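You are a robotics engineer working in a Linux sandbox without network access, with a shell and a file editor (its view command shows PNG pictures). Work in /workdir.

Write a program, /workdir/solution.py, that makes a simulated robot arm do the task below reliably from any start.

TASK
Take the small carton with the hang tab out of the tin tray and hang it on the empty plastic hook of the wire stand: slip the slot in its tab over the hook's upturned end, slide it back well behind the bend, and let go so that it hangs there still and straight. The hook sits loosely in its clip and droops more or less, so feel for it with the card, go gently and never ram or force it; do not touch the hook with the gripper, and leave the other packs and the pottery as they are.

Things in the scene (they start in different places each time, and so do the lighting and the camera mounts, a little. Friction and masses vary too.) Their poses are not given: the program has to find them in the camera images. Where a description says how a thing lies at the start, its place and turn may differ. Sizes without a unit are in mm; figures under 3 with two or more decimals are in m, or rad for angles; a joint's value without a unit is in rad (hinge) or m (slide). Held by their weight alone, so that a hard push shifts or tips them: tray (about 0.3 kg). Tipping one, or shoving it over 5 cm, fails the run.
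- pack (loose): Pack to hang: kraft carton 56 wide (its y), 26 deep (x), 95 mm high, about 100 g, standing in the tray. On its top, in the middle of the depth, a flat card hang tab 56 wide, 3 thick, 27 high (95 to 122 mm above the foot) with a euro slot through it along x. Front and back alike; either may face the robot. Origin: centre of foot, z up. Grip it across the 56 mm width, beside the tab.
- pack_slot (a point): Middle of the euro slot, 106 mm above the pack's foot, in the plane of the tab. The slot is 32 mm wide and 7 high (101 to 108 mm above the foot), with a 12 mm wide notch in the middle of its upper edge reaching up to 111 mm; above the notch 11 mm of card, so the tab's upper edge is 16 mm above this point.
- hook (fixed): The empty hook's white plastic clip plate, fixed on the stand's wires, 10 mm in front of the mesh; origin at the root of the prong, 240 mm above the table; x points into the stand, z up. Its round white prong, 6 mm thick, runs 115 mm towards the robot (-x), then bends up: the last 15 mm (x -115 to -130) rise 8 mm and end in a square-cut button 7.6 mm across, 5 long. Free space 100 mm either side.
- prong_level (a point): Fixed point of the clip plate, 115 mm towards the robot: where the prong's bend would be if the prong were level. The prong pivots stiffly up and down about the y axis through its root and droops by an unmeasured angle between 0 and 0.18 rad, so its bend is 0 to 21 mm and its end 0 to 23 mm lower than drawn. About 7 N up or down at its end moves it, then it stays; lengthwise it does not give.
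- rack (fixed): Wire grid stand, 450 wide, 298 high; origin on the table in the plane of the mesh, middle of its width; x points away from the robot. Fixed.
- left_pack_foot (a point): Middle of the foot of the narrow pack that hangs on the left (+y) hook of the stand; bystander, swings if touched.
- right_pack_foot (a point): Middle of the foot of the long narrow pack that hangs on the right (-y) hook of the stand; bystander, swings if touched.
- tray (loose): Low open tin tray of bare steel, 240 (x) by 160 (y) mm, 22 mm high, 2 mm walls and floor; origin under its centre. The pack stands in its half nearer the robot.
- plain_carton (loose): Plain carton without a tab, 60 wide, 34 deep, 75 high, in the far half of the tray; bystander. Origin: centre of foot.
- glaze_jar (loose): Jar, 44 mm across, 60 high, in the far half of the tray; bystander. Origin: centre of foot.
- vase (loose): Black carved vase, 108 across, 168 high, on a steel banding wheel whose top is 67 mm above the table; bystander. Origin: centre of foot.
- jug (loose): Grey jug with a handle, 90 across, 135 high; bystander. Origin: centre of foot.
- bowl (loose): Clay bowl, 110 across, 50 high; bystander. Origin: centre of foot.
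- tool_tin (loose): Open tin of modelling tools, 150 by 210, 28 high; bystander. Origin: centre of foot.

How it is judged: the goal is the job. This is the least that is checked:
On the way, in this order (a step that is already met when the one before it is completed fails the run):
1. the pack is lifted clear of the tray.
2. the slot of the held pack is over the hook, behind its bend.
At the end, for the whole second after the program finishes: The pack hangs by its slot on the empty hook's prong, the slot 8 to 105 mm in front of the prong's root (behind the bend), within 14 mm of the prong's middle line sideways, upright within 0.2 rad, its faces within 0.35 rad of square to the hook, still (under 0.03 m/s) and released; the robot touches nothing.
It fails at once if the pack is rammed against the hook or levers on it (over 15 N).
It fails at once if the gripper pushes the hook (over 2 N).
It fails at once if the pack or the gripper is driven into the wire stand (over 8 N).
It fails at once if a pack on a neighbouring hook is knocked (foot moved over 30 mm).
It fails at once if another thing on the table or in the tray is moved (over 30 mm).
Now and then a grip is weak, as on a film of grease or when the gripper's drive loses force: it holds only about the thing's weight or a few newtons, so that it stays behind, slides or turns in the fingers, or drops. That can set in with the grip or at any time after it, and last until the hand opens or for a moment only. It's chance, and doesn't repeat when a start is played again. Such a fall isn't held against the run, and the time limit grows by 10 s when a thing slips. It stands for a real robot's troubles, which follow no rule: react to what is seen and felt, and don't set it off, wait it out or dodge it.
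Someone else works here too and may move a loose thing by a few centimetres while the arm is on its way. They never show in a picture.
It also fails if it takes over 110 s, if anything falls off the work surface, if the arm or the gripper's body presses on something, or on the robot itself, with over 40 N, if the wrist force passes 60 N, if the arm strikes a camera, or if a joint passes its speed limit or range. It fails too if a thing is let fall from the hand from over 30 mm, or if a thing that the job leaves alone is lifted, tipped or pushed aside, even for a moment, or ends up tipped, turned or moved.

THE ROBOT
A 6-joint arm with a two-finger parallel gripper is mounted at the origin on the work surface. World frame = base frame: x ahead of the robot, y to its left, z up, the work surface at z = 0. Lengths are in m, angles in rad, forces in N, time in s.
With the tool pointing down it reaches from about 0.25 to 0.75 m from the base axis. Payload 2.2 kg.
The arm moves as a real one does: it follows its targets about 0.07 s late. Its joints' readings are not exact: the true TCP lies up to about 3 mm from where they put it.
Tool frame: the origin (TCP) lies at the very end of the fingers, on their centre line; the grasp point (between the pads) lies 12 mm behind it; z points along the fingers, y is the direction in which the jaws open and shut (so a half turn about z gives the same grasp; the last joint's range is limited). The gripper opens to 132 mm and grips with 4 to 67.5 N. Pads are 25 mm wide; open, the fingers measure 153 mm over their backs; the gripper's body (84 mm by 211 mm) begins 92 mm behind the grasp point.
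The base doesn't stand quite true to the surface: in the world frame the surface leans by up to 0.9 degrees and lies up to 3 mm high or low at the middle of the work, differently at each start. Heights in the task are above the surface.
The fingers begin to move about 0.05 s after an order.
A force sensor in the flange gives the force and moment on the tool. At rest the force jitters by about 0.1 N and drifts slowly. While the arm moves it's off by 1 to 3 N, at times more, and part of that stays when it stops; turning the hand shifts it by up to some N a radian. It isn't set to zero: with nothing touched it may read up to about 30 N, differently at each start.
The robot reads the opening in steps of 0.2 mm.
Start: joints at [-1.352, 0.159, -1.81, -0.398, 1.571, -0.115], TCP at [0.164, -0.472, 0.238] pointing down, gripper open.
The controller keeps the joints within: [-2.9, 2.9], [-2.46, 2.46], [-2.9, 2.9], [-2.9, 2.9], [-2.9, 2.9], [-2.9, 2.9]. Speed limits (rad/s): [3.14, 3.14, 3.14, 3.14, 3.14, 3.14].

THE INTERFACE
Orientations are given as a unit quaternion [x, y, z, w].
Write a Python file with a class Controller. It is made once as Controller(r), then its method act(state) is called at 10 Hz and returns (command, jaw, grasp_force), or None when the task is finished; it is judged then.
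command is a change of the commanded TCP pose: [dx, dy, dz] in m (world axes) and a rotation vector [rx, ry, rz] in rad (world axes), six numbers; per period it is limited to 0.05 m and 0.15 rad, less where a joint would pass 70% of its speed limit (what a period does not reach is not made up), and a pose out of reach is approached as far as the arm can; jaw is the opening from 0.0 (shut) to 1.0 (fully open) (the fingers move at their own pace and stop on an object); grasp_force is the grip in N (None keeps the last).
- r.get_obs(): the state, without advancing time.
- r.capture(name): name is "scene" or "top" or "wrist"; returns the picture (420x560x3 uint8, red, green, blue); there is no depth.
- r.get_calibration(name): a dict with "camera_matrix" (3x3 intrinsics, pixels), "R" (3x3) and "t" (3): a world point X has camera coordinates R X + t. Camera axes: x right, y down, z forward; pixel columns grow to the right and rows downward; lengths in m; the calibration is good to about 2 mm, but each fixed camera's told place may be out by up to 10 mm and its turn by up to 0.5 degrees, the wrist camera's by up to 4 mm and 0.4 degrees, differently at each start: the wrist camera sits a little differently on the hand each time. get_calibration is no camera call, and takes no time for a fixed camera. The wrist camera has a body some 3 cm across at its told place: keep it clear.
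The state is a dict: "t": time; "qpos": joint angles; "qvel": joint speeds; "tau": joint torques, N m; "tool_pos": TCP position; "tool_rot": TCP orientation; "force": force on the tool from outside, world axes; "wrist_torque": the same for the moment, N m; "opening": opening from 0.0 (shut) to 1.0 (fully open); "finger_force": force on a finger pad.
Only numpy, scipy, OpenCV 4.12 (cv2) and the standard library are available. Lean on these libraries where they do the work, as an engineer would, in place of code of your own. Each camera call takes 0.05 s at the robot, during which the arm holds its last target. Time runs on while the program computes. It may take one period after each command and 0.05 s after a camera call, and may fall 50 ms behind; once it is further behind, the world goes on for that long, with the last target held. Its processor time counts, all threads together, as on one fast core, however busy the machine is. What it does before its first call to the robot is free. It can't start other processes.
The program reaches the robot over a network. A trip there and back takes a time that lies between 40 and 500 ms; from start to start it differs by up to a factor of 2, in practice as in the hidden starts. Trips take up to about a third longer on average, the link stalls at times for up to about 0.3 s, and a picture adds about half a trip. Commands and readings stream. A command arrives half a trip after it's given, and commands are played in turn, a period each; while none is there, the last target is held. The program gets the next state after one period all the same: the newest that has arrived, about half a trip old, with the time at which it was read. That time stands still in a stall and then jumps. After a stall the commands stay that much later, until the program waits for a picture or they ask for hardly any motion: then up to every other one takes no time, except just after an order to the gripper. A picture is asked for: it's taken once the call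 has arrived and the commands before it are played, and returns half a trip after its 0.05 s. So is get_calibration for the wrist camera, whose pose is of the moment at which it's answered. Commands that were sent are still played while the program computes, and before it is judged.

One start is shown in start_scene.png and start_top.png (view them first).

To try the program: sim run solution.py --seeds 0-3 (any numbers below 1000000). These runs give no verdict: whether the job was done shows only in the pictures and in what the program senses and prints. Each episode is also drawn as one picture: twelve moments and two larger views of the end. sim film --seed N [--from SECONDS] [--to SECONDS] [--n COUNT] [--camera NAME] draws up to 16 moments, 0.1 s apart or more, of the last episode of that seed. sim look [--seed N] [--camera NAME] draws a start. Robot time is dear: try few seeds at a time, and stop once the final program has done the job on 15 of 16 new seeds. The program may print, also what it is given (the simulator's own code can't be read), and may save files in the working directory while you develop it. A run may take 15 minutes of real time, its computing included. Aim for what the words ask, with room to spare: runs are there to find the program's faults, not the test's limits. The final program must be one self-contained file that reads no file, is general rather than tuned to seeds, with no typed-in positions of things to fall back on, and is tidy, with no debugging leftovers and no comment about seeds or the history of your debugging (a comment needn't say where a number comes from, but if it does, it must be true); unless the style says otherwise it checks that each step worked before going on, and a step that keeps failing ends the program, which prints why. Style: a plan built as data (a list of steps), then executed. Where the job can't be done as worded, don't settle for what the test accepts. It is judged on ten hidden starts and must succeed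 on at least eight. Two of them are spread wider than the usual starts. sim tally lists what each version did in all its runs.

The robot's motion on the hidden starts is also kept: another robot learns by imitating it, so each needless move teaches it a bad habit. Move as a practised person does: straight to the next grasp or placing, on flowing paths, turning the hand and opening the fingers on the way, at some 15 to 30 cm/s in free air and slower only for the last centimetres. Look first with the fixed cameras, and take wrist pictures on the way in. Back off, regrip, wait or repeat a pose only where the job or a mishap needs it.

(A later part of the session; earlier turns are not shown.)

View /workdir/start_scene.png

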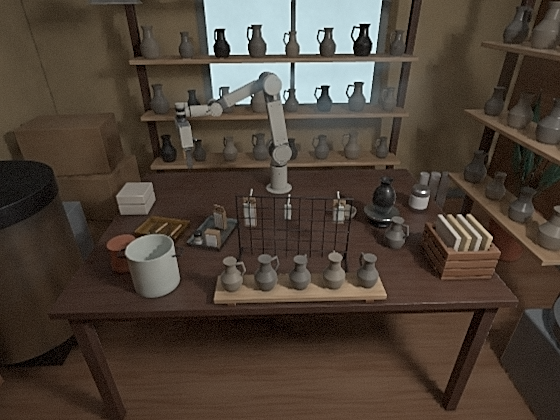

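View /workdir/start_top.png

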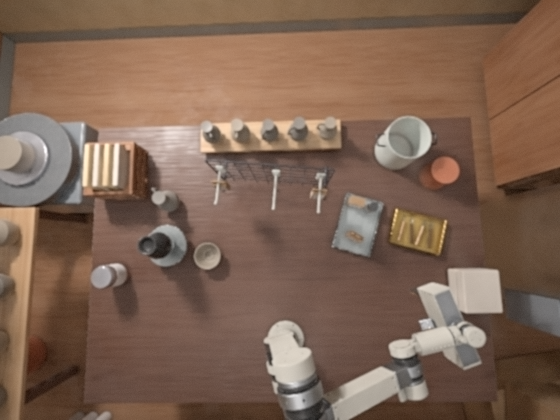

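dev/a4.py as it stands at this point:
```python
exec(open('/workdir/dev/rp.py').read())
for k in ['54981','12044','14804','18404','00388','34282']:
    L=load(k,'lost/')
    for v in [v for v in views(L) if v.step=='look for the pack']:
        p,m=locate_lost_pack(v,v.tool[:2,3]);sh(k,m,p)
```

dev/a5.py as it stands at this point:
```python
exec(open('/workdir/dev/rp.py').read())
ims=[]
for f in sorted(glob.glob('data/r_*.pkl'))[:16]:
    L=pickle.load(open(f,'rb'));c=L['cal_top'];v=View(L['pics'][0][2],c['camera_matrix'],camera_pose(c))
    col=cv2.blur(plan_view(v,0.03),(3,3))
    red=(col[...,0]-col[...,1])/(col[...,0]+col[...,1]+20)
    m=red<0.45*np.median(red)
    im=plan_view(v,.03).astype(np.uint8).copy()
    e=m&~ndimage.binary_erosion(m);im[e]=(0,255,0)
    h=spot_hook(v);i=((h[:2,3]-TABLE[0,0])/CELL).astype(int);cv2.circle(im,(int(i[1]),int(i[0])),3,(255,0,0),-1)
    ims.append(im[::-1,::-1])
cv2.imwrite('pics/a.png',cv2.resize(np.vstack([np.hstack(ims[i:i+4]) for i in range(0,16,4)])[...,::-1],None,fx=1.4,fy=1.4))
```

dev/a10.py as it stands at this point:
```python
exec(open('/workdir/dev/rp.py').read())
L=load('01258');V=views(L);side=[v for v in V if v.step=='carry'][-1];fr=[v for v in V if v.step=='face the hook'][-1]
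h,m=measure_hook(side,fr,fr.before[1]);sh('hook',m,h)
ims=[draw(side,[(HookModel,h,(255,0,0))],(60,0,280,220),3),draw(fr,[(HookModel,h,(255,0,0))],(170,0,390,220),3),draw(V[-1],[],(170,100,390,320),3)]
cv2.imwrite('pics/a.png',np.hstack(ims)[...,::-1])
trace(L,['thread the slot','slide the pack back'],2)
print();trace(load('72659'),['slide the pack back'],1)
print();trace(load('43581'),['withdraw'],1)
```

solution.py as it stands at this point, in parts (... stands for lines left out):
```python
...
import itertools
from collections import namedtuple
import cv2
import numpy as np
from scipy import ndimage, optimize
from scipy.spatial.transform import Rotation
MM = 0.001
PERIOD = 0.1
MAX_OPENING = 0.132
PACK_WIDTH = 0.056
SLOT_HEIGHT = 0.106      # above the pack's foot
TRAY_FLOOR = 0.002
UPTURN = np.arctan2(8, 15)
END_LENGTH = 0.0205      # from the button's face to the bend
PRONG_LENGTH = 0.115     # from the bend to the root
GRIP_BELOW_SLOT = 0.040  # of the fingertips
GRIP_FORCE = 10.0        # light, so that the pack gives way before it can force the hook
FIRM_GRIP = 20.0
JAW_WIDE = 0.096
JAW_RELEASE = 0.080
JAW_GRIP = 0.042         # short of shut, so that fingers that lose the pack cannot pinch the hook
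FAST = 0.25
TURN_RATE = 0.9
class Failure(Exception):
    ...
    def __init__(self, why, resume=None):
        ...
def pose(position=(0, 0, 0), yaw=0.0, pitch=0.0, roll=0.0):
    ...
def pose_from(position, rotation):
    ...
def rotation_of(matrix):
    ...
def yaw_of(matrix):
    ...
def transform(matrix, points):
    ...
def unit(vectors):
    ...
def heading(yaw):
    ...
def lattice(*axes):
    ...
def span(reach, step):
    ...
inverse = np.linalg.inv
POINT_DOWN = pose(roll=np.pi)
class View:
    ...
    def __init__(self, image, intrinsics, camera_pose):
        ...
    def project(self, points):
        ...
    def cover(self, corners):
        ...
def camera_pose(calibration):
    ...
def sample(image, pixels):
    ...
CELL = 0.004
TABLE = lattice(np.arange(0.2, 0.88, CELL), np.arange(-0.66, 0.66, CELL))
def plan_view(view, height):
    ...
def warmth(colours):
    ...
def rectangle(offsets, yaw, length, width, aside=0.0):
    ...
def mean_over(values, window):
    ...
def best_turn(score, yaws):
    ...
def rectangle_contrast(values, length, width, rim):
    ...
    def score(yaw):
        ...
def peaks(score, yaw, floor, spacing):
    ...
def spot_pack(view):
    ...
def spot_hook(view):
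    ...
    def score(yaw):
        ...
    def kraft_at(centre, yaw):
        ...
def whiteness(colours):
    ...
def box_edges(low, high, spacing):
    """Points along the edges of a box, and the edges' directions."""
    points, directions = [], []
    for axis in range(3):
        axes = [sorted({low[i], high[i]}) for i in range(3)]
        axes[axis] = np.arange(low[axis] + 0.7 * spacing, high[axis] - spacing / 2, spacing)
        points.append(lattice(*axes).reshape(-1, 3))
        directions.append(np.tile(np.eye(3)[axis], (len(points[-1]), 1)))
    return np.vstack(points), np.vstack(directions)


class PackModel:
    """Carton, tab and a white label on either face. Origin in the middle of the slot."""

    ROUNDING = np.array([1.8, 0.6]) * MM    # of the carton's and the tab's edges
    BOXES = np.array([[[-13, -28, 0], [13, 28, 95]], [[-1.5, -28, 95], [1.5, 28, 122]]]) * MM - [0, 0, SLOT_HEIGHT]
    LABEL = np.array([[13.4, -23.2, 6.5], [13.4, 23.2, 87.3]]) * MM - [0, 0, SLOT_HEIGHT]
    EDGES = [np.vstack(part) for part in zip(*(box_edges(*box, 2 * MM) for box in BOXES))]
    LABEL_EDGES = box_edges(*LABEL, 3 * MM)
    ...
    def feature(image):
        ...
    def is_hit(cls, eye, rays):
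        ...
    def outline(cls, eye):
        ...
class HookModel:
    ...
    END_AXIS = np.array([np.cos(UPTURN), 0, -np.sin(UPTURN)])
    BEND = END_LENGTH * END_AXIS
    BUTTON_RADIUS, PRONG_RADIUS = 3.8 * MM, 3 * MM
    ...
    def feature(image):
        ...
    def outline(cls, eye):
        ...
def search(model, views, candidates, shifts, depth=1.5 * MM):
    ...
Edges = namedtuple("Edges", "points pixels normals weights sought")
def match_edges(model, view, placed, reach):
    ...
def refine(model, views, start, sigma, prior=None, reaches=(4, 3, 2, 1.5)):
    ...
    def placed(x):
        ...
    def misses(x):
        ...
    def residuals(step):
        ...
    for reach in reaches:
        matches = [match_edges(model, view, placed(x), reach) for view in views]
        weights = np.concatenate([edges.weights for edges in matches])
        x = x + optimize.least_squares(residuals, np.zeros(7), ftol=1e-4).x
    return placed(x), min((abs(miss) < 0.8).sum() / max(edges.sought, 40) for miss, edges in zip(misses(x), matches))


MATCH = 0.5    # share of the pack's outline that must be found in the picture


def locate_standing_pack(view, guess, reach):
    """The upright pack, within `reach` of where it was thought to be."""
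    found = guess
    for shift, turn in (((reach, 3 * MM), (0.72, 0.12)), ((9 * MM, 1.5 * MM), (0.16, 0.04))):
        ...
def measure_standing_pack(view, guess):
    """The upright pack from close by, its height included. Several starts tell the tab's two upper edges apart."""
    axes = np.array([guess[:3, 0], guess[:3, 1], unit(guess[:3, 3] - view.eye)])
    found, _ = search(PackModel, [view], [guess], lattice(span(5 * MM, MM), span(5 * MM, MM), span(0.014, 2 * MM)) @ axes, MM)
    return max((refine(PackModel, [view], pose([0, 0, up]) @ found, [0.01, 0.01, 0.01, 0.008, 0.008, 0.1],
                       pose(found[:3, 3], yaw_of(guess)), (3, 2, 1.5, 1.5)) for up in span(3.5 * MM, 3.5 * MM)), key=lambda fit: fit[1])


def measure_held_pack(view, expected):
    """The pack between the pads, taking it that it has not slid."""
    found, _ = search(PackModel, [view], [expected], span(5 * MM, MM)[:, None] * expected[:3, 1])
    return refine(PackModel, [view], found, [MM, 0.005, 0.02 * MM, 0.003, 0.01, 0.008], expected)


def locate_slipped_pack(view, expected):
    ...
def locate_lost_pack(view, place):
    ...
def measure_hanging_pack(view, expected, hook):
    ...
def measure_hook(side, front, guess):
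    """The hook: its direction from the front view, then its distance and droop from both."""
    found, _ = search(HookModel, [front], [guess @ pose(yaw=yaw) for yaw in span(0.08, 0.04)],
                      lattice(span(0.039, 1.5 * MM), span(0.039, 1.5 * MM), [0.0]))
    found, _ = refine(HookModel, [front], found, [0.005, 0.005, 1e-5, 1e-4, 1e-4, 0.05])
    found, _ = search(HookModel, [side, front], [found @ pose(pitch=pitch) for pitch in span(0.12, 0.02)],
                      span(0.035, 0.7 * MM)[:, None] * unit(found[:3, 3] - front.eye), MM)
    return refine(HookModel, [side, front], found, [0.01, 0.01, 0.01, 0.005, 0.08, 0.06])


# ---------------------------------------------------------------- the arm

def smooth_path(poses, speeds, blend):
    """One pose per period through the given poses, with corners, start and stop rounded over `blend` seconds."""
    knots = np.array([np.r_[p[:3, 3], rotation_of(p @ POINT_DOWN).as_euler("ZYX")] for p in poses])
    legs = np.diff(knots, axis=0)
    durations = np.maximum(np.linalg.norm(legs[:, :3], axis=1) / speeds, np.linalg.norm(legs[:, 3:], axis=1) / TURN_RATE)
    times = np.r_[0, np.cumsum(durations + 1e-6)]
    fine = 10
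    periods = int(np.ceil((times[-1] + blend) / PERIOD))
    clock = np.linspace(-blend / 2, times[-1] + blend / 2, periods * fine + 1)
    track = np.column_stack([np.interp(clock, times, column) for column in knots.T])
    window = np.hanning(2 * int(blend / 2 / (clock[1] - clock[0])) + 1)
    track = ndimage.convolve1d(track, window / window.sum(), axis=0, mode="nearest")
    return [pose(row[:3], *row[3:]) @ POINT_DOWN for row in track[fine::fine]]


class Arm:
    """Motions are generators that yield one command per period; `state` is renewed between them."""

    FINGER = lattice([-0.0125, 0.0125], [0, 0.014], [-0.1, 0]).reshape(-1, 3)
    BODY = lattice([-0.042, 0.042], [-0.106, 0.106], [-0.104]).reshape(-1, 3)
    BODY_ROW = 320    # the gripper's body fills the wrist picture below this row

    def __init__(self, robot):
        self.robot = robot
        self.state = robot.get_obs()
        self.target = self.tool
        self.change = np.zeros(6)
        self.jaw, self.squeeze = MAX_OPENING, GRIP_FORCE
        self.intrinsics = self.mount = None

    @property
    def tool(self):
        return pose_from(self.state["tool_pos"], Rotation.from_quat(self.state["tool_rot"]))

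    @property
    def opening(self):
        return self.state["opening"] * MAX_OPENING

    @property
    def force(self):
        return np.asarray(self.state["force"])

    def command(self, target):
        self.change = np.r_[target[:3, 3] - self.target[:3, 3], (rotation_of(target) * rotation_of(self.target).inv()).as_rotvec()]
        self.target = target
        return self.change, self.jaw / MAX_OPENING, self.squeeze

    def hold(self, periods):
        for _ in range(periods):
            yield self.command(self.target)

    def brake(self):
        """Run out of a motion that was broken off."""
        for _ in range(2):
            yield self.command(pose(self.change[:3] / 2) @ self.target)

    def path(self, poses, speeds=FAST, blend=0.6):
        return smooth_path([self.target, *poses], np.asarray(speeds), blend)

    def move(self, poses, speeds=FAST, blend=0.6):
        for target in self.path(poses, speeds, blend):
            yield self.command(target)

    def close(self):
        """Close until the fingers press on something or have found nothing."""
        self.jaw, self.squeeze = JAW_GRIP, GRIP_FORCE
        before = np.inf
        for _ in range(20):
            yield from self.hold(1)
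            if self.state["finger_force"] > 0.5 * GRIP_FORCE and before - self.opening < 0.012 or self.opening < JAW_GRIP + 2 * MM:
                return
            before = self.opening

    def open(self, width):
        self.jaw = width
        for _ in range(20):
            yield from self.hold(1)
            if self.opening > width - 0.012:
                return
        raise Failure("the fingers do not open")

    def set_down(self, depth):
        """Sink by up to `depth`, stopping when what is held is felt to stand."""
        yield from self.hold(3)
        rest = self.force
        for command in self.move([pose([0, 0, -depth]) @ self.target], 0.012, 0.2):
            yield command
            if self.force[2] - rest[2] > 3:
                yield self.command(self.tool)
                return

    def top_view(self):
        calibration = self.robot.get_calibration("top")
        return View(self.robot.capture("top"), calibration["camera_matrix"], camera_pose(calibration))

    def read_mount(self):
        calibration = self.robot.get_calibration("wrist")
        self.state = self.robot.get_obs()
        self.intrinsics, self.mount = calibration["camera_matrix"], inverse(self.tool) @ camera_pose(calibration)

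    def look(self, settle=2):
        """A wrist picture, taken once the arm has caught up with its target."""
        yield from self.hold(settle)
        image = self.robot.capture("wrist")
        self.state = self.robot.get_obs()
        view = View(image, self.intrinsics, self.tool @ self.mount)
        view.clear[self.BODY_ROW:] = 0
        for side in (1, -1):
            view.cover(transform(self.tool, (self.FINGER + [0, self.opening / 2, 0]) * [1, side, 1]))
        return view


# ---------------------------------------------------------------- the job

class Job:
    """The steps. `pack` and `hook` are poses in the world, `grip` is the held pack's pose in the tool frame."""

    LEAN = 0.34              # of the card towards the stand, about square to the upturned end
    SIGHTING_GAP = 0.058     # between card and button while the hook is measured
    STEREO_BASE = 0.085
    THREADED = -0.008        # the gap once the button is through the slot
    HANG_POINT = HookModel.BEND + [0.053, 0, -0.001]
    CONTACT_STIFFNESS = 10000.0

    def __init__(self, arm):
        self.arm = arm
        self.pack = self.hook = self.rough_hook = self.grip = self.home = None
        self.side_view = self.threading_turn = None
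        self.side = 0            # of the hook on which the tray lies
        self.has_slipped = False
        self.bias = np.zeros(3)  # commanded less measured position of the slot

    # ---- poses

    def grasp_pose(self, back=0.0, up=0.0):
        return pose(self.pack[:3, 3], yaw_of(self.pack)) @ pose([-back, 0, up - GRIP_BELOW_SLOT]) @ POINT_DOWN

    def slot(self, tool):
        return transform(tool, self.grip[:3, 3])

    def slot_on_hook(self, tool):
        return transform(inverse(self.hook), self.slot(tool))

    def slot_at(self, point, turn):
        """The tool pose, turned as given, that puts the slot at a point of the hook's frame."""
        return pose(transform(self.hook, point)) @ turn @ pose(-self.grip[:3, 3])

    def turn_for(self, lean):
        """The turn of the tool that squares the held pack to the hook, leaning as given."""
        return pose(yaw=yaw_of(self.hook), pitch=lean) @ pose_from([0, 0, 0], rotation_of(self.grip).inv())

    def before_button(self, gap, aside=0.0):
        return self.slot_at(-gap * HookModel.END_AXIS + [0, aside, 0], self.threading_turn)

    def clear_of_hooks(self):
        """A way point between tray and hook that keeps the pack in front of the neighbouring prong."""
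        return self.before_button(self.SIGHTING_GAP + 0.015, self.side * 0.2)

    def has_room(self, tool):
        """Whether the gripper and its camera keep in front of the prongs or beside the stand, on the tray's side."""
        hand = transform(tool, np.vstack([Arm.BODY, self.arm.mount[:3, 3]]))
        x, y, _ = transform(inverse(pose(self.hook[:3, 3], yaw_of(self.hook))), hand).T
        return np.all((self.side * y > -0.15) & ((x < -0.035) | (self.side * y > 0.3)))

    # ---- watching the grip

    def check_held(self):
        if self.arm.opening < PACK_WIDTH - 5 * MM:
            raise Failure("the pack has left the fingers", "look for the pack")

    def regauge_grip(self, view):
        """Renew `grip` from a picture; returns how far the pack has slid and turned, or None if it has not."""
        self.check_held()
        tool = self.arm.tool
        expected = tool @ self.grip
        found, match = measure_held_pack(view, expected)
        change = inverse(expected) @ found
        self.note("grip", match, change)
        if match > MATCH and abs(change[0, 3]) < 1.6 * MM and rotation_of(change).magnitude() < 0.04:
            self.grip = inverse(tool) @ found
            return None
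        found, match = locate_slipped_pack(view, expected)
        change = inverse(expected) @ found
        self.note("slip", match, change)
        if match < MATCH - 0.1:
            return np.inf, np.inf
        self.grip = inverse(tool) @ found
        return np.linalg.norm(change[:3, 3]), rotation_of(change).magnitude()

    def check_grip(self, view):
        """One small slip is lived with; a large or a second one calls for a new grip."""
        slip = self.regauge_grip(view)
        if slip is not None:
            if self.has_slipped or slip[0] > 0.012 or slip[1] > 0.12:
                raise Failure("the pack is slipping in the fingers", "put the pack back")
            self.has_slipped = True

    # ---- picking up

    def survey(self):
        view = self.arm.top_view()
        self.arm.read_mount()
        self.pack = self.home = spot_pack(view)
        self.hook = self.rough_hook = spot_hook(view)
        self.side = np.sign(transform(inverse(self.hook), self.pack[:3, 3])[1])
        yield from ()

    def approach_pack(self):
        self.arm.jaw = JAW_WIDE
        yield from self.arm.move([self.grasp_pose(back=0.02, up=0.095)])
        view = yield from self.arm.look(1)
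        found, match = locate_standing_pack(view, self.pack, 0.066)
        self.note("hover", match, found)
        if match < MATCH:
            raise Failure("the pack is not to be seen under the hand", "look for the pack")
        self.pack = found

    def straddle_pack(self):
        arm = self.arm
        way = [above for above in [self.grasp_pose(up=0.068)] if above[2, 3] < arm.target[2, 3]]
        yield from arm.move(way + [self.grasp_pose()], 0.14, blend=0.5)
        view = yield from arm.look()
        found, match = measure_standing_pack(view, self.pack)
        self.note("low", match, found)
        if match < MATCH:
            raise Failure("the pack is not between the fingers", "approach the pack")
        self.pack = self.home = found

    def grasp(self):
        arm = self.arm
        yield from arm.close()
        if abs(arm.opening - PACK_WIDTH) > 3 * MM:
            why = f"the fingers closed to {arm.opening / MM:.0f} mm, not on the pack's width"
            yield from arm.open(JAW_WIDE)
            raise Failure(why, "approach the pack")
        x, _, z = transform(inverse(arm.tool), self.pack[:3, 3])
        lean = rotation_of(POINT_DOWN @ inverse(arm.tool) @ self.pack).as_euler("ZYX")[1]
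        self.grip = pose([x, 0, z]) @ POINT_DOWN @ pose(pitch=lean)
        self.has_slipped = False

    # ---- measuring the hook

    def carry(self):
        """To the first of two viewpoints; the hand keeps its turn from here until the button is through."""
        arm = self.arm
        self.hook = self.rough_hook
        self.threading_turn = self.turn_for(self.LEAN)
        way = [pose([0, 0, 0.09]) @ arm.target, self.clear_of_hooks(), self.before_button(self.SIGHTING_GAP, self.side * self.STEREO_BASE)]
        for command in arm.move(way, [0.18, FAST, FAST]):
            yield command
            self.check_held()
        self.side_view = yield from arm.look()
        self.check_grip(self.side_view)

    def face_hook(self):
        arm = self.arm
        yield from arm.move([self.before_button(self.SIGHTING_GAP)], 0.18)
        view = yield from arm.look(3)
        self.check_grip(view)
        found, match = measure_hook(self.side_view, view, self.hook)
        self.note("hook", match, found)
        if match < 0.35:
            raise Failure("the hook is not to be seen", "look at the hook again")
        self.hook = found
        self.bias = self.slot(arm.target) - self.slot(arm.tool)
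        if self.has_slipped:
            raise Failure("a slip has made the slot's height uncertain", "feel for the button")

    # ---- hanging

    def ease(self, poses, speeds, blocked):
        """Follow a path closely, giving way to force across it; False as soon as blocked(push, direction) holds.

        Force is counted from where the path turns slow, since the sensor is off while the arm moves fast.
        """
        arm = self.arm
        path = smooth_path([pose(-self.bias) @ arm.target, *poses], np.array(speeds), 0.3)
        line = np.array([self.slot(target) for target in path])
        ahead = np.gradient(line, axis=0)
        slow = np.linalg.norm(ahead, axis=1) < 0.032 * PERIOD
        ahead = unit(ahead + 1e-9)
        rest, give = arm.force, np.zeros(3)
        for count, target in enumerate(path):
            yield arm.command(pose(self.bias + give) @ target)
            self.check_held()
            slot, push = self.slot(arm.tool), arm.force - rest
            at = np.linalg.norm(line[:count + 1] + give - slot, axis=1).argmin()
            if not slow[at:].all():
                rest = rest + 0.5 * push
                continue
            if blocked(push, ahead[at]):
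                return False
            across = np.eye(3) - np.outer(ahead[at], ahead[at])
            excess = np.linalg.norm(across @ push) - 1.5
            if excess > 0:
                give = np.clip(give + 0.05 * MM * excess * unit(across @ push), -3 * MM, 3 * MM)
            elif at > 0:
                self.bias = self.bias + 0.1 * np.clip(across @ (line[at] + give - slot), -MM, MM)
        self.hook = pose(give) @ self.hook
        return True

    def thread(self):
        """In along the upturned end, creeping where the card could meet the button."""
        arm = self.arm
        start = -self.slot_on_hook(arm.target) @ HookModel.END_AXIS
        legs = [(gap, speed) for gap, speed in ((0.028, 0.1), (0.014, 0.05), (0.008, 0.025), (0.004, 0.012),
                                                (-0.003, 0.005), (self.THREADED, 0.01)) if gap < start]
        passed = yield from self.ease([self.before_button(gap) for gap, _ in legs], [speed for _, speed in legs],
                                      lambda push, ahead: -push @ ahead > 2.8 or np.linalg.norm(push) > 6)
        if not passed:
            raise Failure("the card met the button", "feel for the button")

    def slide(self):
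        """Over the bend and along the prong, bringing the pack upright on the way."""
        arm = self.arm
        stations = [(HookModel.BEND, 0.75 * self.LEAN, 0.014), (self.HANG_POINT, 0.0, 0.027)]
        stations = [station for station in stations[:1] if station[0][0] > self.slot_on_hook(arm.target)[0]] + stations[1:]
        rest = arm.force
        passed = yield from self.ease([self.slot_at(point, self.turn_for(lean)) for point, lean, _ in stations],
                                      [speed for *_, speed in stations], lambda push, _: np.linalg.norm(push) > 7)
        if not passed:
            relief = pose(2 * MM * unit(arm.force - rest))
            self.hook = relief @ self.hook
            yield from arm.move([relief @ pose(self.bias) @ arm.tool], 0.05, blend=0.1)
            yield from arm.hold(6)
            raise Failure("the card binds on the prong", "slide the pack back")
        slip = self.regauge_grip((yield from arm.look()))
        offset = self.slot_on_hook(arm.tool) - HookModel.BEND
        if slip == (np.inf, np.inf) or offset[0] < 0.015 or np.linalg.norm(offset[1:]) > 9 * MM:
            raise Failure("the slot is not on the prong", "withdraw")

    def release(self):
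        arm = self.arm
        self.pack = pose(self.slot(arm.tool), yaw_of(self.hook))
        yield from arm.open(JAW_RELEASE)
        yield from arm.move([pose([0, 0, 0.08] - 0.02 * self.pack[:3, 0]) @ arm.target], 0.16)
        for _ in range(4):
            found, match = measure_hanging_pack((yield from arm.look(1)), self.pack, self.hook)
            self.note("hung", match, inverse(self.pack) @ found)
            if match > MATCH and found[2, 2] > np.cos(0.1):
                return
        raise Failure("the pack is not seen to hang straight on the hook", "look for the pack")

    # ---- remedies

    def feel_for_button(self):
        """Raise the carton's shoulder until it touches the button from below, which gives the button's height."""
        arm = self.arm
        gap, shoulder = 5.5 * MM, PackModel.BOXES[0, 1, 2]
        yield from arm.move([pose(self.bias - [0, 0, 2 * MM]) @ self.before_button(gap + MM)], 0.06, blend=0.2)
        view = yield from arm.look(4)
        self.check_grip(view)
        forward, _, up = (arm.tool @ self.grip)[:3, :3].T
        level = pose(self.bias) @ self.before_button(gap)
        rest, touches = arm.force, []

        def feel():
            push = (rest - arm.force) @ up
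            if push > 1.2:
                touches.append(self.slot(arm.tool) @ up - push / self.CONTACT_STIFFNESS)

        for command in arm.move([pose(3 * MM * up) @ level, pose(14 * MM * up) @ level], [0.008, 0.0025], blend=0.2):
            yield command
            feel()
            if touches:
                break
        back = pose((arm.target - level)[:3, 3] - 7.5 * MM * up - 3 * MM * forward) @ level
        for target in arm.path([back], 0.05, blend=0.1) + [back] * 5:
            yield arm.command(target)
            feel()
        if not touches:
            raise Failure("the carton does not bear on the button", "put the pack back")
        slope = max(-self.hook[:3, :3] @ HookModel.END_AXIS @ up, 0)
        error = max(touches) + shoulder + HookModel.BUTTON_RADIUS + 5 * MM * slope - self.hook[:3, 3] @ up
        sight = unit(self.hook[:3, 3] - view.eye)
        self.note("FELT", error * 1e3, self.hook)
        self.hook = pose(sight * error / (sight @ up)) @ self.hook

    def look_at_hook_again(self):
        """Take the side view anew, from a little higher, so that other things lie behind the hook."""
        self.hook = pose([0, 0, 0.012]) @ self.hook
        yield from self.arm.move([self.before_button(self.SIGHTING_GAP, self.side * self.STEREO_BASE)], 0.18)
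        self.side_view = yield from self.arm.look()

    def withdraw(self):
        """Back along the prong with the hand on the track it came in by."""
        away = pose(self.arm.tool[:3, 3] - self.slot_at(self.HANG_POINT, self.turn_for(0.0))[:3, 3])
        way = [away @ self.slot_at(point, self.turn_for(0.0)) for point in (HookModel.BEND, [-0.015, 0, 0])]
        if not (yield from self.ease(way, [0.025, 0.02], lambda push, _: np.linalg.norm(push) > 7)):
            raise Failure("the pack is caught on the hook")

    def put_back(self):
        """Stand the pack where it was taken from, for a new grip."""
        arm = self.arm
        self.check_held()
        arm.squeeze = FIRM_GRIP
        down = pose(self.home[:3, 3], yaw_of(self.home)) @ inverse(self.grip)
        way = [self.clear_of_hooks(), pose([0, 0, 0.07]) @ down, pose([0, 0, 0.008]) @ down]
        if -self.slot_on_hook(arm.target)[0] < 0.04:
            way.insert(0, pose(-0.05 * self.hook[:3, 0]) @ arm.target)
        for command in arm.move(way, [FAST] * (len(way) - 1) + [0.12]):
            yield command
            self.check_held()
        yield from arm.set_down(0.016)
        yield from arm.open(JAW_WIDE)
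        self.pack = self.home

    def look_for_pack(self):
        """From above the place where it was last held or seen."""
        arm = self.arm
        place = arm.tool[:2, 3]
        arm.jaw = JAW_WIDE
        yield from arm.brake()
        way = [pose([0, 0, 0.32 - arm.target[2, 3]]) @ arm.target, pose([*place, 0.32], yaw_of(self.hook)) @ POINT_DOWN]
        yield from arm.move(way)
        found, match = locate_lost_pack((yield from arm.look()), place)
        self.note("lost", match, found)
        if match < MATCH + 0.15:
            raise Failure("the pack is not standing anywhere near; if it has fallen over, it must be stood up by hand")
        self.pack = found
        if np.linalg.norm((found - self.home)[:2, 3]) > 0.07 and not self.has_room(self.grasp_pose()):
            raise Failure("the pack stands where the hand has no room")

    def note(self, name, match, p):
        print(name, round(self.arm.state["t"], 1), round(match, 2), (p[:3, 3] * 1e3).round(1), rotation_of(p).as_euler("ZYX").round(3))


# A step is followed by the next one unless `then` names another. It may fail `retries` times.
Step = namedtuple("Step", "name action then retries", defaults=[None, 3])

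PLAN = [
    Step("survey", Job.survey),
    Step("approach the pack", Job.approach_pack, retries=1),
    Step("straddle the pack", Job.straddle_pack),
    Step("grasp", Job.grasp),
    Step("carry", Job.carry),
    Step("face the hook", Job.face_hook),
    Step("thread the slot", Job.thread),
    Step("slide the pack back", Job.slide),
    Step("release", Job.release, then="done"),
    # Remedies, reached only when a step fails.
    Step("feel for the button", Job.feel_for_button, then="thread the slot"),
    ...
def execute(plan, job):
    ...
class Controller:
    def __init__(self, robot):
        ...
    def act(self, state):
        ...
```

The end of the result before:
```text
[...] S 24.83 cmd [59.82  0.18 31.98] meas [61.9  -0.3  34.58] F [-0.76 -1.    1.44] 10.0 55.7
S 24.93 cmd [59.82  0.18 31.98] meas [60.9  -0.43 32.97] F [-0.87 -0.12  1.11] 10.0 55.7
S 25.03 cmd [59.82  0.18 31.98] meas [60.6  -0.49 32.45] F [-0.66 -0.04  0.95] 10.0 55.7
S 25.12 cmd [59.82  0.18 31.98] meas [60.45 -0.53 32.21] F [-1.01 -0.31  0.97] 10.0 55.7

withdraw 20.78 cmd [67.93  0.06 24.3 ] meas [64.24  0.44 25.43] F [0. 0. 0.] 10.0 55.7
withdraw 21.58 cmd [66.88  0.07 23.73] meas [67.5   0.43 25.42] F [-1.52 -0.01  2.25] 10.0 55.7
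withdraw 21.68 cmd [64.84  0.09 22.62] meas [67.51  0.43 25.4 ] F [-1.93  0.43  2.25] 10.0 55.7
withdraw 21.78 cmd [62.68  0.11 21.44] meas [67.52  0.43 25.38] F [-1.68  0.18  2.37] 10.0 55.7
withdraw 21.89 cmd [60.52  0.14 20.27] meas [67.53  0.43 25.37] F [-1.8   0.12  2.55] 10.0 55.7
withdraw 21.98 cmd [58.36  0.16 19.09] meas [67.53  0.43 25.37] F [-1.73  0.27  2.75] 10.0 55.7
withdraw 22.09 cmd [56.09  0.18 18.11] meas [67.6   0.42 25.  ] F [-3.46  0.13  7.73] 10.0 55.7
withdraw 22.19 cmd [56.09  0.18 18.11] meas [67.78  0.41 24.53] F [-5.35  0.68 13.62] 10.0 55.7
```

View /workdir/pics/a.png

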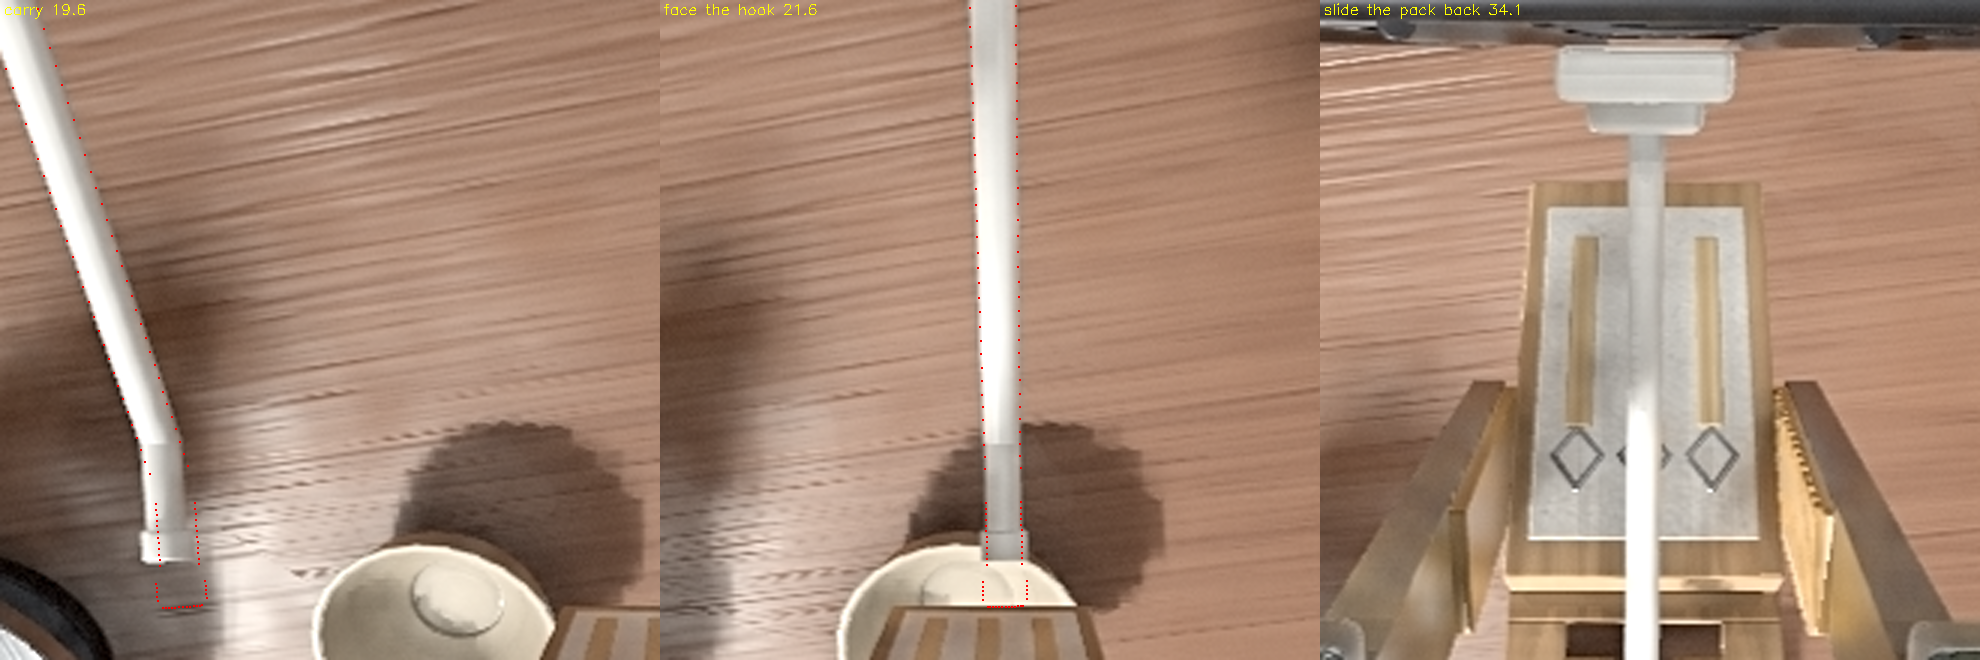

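```bash
cd /workdir && ls data data/gt data/lost | head -80; cat > dev/b1.py <<'E'
exec(open('/workdir/dev/rp.py').read())
def cases():
    seen=set()
    for f in sorted(glob.glob('data/r_*.pkl')+glob.glob('data/*/r_*.pkl')):
        try: L=pickle.load(open(f,'rb'));V=views(L)
        except Exception as e: continue
        for a,b in zip(V,V[1:]):
            if a.step in('carry','look at the hook again') and b.step.startswith('face') and b.before[2] is not None:
                key=(f[-9:-4],round(b.st['t'],2))
                if key in seen: continue
                seen.add(key);yield f[5:-4],a,b
if __name__=='__main__':
  for k,a,b in cases():
    t=time.process_time();h,m=measure_hook(a,b,b.before[1]);sh('%s %.2f'%(k,time.process_time()-t),m,h)
E
OMP_NUM_THREADS=1 python3 dev/b1.py
```

```text
data:
f1
gt
lost
old
p0_0.pkl
p0_1.pkl
p0_2.pkl
p0_3.pkl
p0_4.pkl
p0_5.pkl
p0_6.pkl
p0_7.pkl
p1.pkl
p2_452.pkl
p2_504.pkl
p2_508.pkl
r_00388.pkl
r_00581.pkl
r_01258.pkl
r_10273.pkl
r_12044.pkl
r_13042.pkl
r_14578.pkl
r_14804.pkl
r_18404.pkl
r_23349.pkl
r_24752.pkl
r_32986.pkl
r_33965.pkl
r_34282.pkl
r_36730.pkl
r_39978.pkl
r_40411.pkl
r_43581.pkl
r_54981.pkl
r_67419.pkl
r_67902.pkl
r_72659.pkl
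r_82890.pkl
r_87535.pkl
r_92274.pkl
r_92880.pkl

data/gt:
r_04559.pkl
r_05351.pkl
r_13666.pkl
r_14562.pkl
r_32161.pkl
r_33703.pkl
r_42704.pkl
r_46186.pkl
r_46807.pkl
r_53792.pkl
r_53877.pkl
r_63032.pkl
r_93608.pkl

data/lost:
r_00388.pkl
r_12044.pkl
r_14804.pkl
r_18404.pkl
r_34282.pkl
r_54981.pkl
  f1/r_01258 0.10 0.56 [551.3 213.6 241.9] ['-0.132', '-0.003', '-0.002']
  f1/r_36730 0.08 0.95 [501.5  14.2 232.5] ['0.024', '-0.125', '0.003']
  f1/r_43581 0.08 0.67 [560.6 194.2 228.2] ['0.002', '-0.111', '-0.000']
  f1/r_72659 0.10 0.46 [536.6 197.5 238.1] ['-0.139', '-0.154', '0.002']
  gt/r_04559 0.08 0.77 [553.3 104.6 231.8] ['0.096', '-0.099', '0.001']
  gt/r_05351 0.09 0.99 [560.6  85.6 239.4] ['0.093', '-0.083', '0.000']
  gt/r_13666 0.09 1.0 [580.2 107.1 246.6] ['-0.060', '-0.005', '0.000']
  gt/r_14562 0.10 0.93 [457.7 246.1 247.3] ['-0.073', '-0.038', '-0.004']
  gt/r_32161 0.09 0.88 [560.9 131.7 247.9] ['-0.088', '0.001', '0.003']
  gt/r_33703 0.08 0.72 [560.9 151.4 231.6] ['0.029', '-0.125', '0.002']
  gt/r_42704 0.07 0.75 [561.2  40.3 231.8] ['0.057', '-0.139', '-0.000']
  gt/r_46186 0.09 0.74 [555.4 117.4 244.4] ['-0.035', '-0.052', '-0.001']
  gt/r_46807 0.08 0.65 [509.6  27.8 241.9] ['0.104', '-0.086', '-0.000']
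  gt/r_53792 0.09 0.96 [539.2 180.5 225.9] ['0.048', '-0.175', '0.000']
  gt/r_53877 0.08 0.69 [548.2 193.2 226.6] ['-0.095', '-0.150', '0.004']
  gt/r_63032 0.09 0.71 [532.9 248.8 230.8] ['0.038', '-0.178', '0.006']
  gt/r_93608 0.09 0.67 [542.7 174.5 249.1] ['-0.105', '0.005', '0.001']
  lost/r_00388 0.09 0.73 [514.   35.6 244.6] ['-0.001', '-0.027', '0.000']
  lost/r_54981 0.09 0.62 [529.4 127.9 245.6] ['-0.061', '-0.014', '0.001']
  old/r_32161 0.09 0.94 [561.3 131.5 248. ] ['-0.087', '0.000', '0.002']
  old/r_42704 0.08 0.73 [561.2  40.3 231.6] ['0.057', '-0.139', '-0.001']
  old/r_46186 0.09 0.76 [555.5 117.3 244.3] ['-0.033', '-0.047', '-0.001']
  old/r_53877 0.09 0.56 [545.3 193.2 228. ] ['-0.094', '-0.129', '0.002']
  r_10273 0.08 0.53 [520.3 115.3 239.8] ['-0.149', '-0.102', '-0.001']
  r_13042 0.09 0.85 [566.1 102.2 234. ] ['-0.031', '-0.122', '-0.002']
  r_14578 0.08 0.68 [527.8  26.4 233.6] ['-0.038', '-0.099', '-0.001']
  r_23349 0.08 0.99 [541.3 139.  234.7] ['0.139', '-0.116', '0.001']
  r_24752 0.09 0.88 [484.9 187.5 235.7] ['-0.069', '-0.102', '0.001']
  r_32986 0.08 0.88 [548.7  17.4 231. ] ['-0.088', '-0.154', '-0.002']
  r_33965 0.08 0.8 [555.5 185.6 238.1] ['-0.028', '-0.101', '-0.003']
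  r_39978 0.08 0.77 [525.9 145.5 229.2] ['-0.050', '-0.163', '0.005']
  r_40411 0.08 0.88 [550.9  67.1 236.9] ['0.038', '-0.114', '0.002']
  r_67419 0.08 0.93 [562.3 185.7 249.1] ['0.009', '-0.009', '-0.001']
  r_67902 0.08 0.84 [559.5 169.6 237.4] ['0.089', '-0.115', '0.007']
  r_82890 0.08 0.75 [540.8 183.6 225.7] ['0.139', '-0.167', '0.001']
  r_87535 0.09 0.88 [572.1 155.1 238.9] ['-0.071', '-0.085', '0.002']
  r_92274 0.08 0.55 [546.4 153.8 249.1] ['0.039', '-0.024', '0.001']
  r_92880 0.09 0.67 [555.7  56.4 231.8] ['0.035', '-0.193', '0.000']
```

```bash
cd /workdir && cat > dev/b2.py <<'E'
__name__='x';exec(open('/workdir/dev/b1.py').read())
ims=[]
for k,a,b in cases():
    h,m=measure_hook(a,b,b.before[1])
    if m<0.66 and 'old' not in k:
        row=[]
        for v in (a,b):
            c=v.project(h[:3,3]).astype(int);x0=int(np.clip(c[0]-50,0,470));y0=int(np.clip(c[1]-140,0,250))
            row.append(draw(v,[(HookModel,h,(255,0,0))],(x0,y0,x0+80,y0+165),3))
        ims.append(np.hstack(row));print(k,m)
ims+=[ims[0]*0]*(-len(ims)%4)
cv2.imwrite('pics/a.png',np.vstack([np.hstack(ims[i:i+4]) for i in range(0,len(ims),4)])[...,::-1])
E
python3 dev/b2.py
```

View /workdir/pics/a.png

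```text
f1/r_01258 0.5596330275229358
f1/r_72659 0.45714285714285713
gt/r_46807 0.6470588235294118
lost/r_54981 0.6233766233766234
r_10273 0.5342465753424658
r_92274 0.5529411764705883
```

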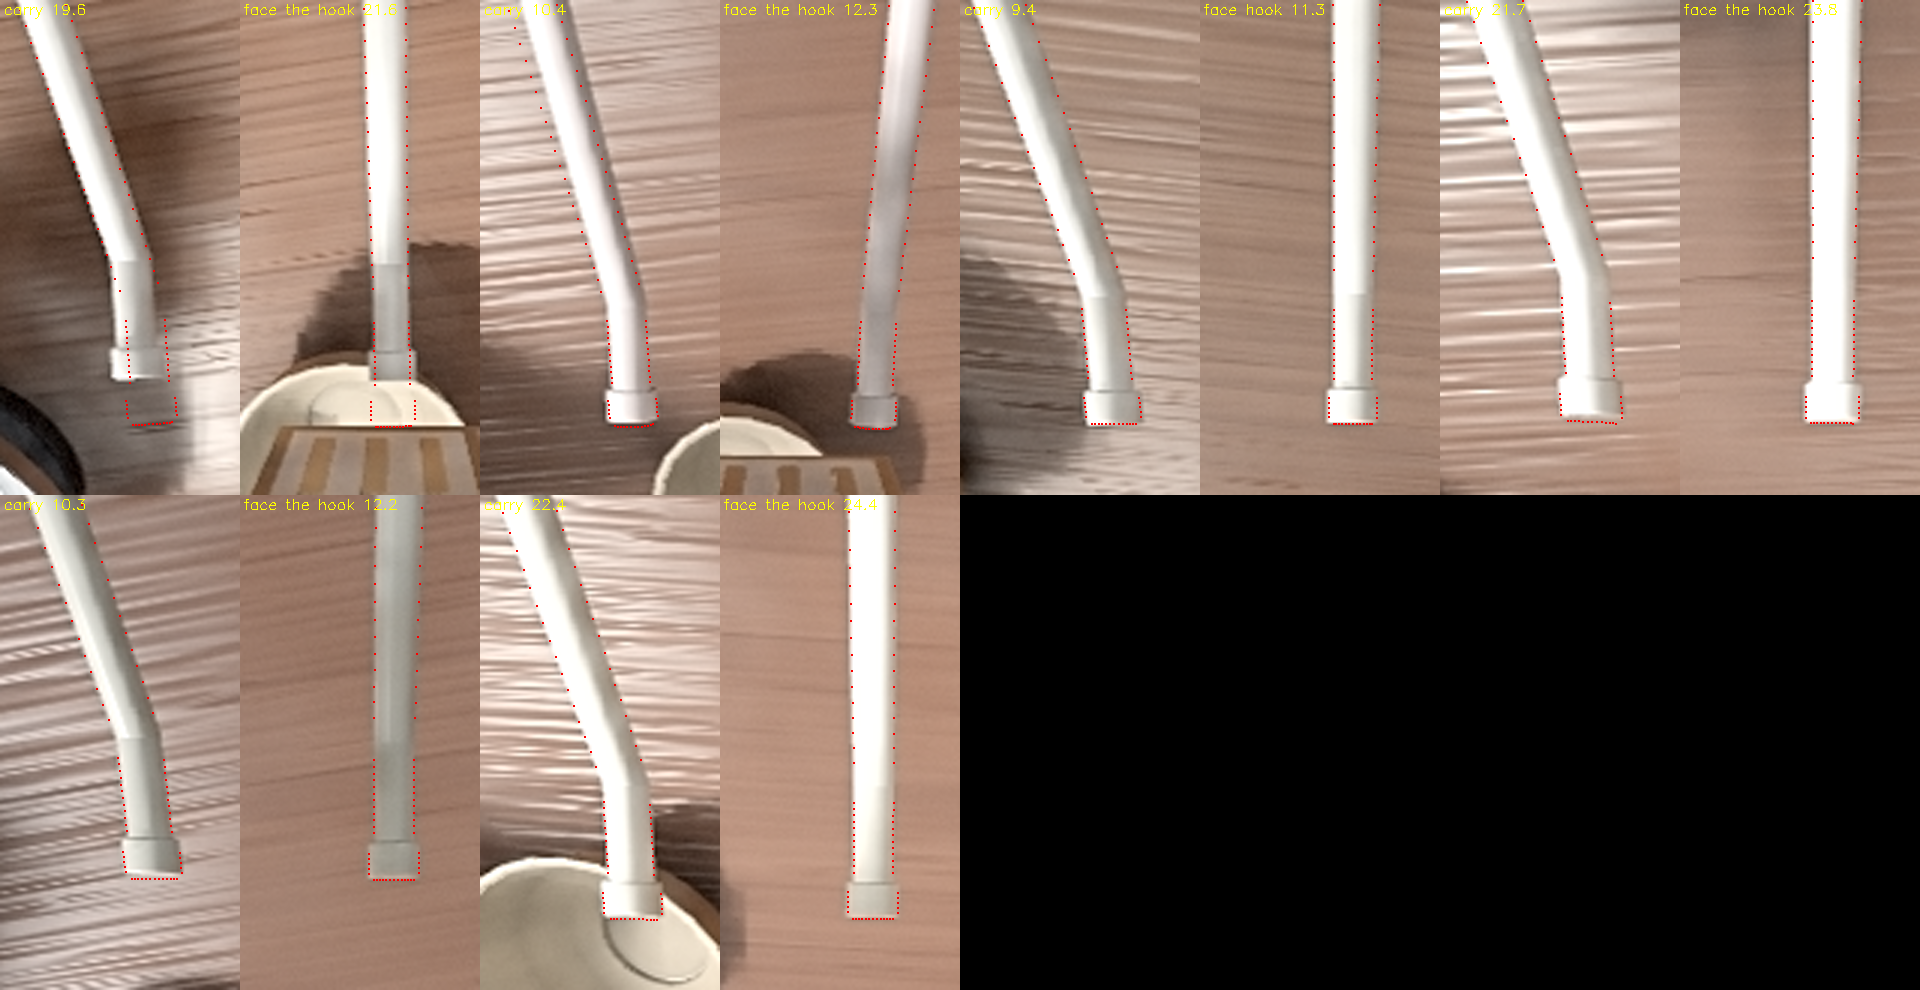

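```bash
cd /workdir && cp solution.py dev/v_prefit.py && python3 - <<'E'
s=open('solution.py').read()
def rep(a,b):
    global s
    assert s.count(a)==1,(s.count(a),a)
    s=s.replace(a,b)
def between(a,b,new):
    global s
    i=s.index(a);j=s.index(b,i);s=s[:i]+new+s[j:]
between('''    found, _ = search(HookModel, [side, front], [found''','# ---------------------------------------------------------------- the arm','''    axes = np.array([unit(found[:3, 3] - front.eye), found[:3, 0]])
    found, _ = search(HookModel, [side, front], [found @ pose(pitch=pitch) for pitch in span(0.12, 0.04)],
                      lattice(span(0.035, MM), span(0.018, 1.5 * MM)) @ axes, MM)
    shifts = lattice(span(0.012, 0.7 * MM), span(0.012, MM)) @ axes
    starts = [search(HookModel, [side, front], [pose(found[:3, 3], yaw_of(found), -droop)], shifts, MM)[0]
              for droop in np.linspace(0, 0.18, 7)]
    return best_of(refine(HookModel, [side, front], start, [0.01, 0.01, 0.01, 0.005, 0.08, 0.06]) for start in starts)


''')
rep('''MATCH = 0.5 ''','''def best_of(fits):
    return max(fits, key=lambda fit: fit[1])


MATCH = 0.5 ''')
between('    return max((refine(PackModel','def measure_held_pack','''    return best_of(refine(PackModel, [view], pose([0, 0, up]) @ found, [0.01, 0.01, 0.01, 0.008, 0.008, 0.1],
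                          pose(found[:3, 3], yaw_of(guess)), (3, 2, 1.5, 1.5)) for up in span(3.5 * MM, 3.5 * MM))


''')
rep('''    EDGES = [np.vstack''','''    CORNERS = lattice(*BOXES[0].T).reshape(-1, 3)
    EDGES = [np.vstack''')
open('solution.py','w').write(s)
E
cat > dev/b3.py <<'E'
__name__='x';exec(open('/workdir/dev/b1.py').read())
sys.path.insert(0,'dev');import v_prefit as O
for k,a,b in cases():
    h0,m0=O.measure_hook(a,b,b.before[1])
    for v in (a,b): v.cover(transform(v.tool@b.before[2],PackModel.CORNERS))
    t=time.process_time();h,m=measure_hook(a,b,b.before[1]);print(k.ljust(13),'%.2fs %.2f -> %.2f'%(time.process_time()-t,m0,m),(h-h0)[:3,3]*1e3,'droop %.3f -> %.3f'%(h0[2,0],h[2,0]))
E
OMP_NUM_THREADS=1 python3 dev/b3.py
```

```text
f1/r_01258    0.30s 0.56 -> 0.84 [ 8.25 -1.16 -0.38] droop 0.003 -> 0.008
f1/r_36730    0.29s 0.95 -> 0.95 [ 0.03 -0.02  0.08] droop 0.125 -> 0.121
f1/r_43581    0.24s 0.67 -> 0.68 [ 0.02 -0.01  0.05] droop 0.111 -> 0.110
f1/r_72659    0.27s 0.46 -> 0.66 [0.18 0.08 0.61] droop 0.153 -> 0.098
gt/r_04559    0.27s 0.77 -> 0.77 [ 0.02 -0.02  0.06] droop 0.099 -> 0.096
gt/r_05351    0.27s 0.99 -> 0.99 [0.01 0.   0.02] droop 0.083 -> 0.082
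gt/r_13666    0.28s 1.00 -> 1.00 [ 0.  0. -0.] droop 0.005 -> 0.005
gt/r_14562    0.28s 0.93 -> 0.92 [-0.   -0.02  0.  ] droop 0.038 -> 0.038
gt/r_32161    0.26s 0.88 -> 0.88 [0.01 0.01 0.02] droop -0.001 -> -0.002
gt/r_33703    0.26s 0.72 -> 0.72 [ 0.05 -0.03  0.13] droop 0.125 -> 0.121
gt/r_42704    0.25s 0.75 -> 0.76 [ 0.03 -0.03  0.08] droop 0.138 -> 0.136
gt/r_46186    0.29s 0.74 -> 0.75 [ 0.08 -0.12  0.21] droop 0.052 -> 0.044
gt/r_46807    0.25s 0.65 -> 0.65 [ 0.01 -0.    0.02] droop 0.086 -> 0.085
gt/r_53792    0.25s 0.96 -> 0.96 [ 0.05 -0.05  0.17] droop 0.174 -> 0.168
gt/r_53877    0.25s 0.69 -> 0.69 [0.02 0.   0.05] droop 0.150 -> 0.148
gt/r_63032    0.25s 0.71 -> 0.71 [0.01 0.02 0.03] droop 0.177 -> 0.177
gt/r_93608    0.30s 0.67 -> 0.67 [ 0.01 -0.    0.02] droop -0.005 -> -0.005
lost/r_00388  0.27s 0.73 -> 0.77 [-0.01  0.02 -0.04] droop 0.027 -> 0.028
lost/r_54981  0.27s 0.62 -> 0.62 [ 0. -0.  0.] droop 0.014 -> 0.013
old/r_32161   0.28s 0.94 -> 0.90 [-0.37  0.06  0.3 ] droop -0.000 -> -0.006
old/r_42704   0.29s 0.73 -> 0.75 [-0.06  0.04 -0.38] droop 0.139 -> 0.156
old/r_46186   0.27s 0.76 -> 0.76 [ 0.02 -0.01 -0.02] droop 0.047 -> 0.047
old/r_53877   0.28s 0.56 -> 0.69 [ 2.6  -0.22 -0.87] droop 0.129 -> 0.146
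r_10273       0.29s 0.53 -> 0.53 [ 0.01 -0.01  0.05] droop 0.102 -> 0.100
r_13042       0.29s 0.85 -> 0.88 [-0.01  0.02 -0.07] droop 0.122 -> 0.126
r_14578       0.28s 0.68 -> 0.70 [ 0.03 -0.03  0.08] droop 0.098 -> 0.096
r_23349       0.26s 0.99 -> 0.99 [ 0.02 -0.    0.05] droop 0.116 -> 0.115
r_24752       0.29s 0.88 -> 0.91 [-0.02  0.06 -0.08] droop 0.102 -> 0.105
r_32986       0.27s 0.88 -> 0.90 [ 0.   -0.01  0.01] droop 0.154 -> 0.153
r_33965       0.29s 0.80 -> 0.82 [ 0.02 -0.03  0.05] droop 0.101 -> 0.099
r_39978       0.26s 0.77 -> 0.77 [ 0.02 -0.    0.07] droop 0.162 -> 0.160
r_40411       0.26s 0.88 -> 0.88 [ 0.01 -0.    0.03] droop 0.113 -> 0.112
r_67419       0.27s 0.93 -> 0.93 [ 0.   -0.    0.01] droop 0.009 -> 0.008
r_67902       0.30s 0.84 -> 0.85 [0.01 0.03 0.03] droop 0.115 -> 0.114
r_82890       0.26s 0.75 -> 0.75 [0.03 0.   0.06] droop 0.166 -> 0.165
r_87535       0.30s 0.88 -> 0.83 [-0.1   0.22 -0.34] droop 0.084 -> 0.092
r_92274       0.28s 0.55 -> 0.55 [0.   0.   0.01] droop 0.024 -> 0.023
r_92880       0.30s 0.67 -> 0.76 [ 0.04 -0.04  0.14] droop 0.192 -> 0.185
```

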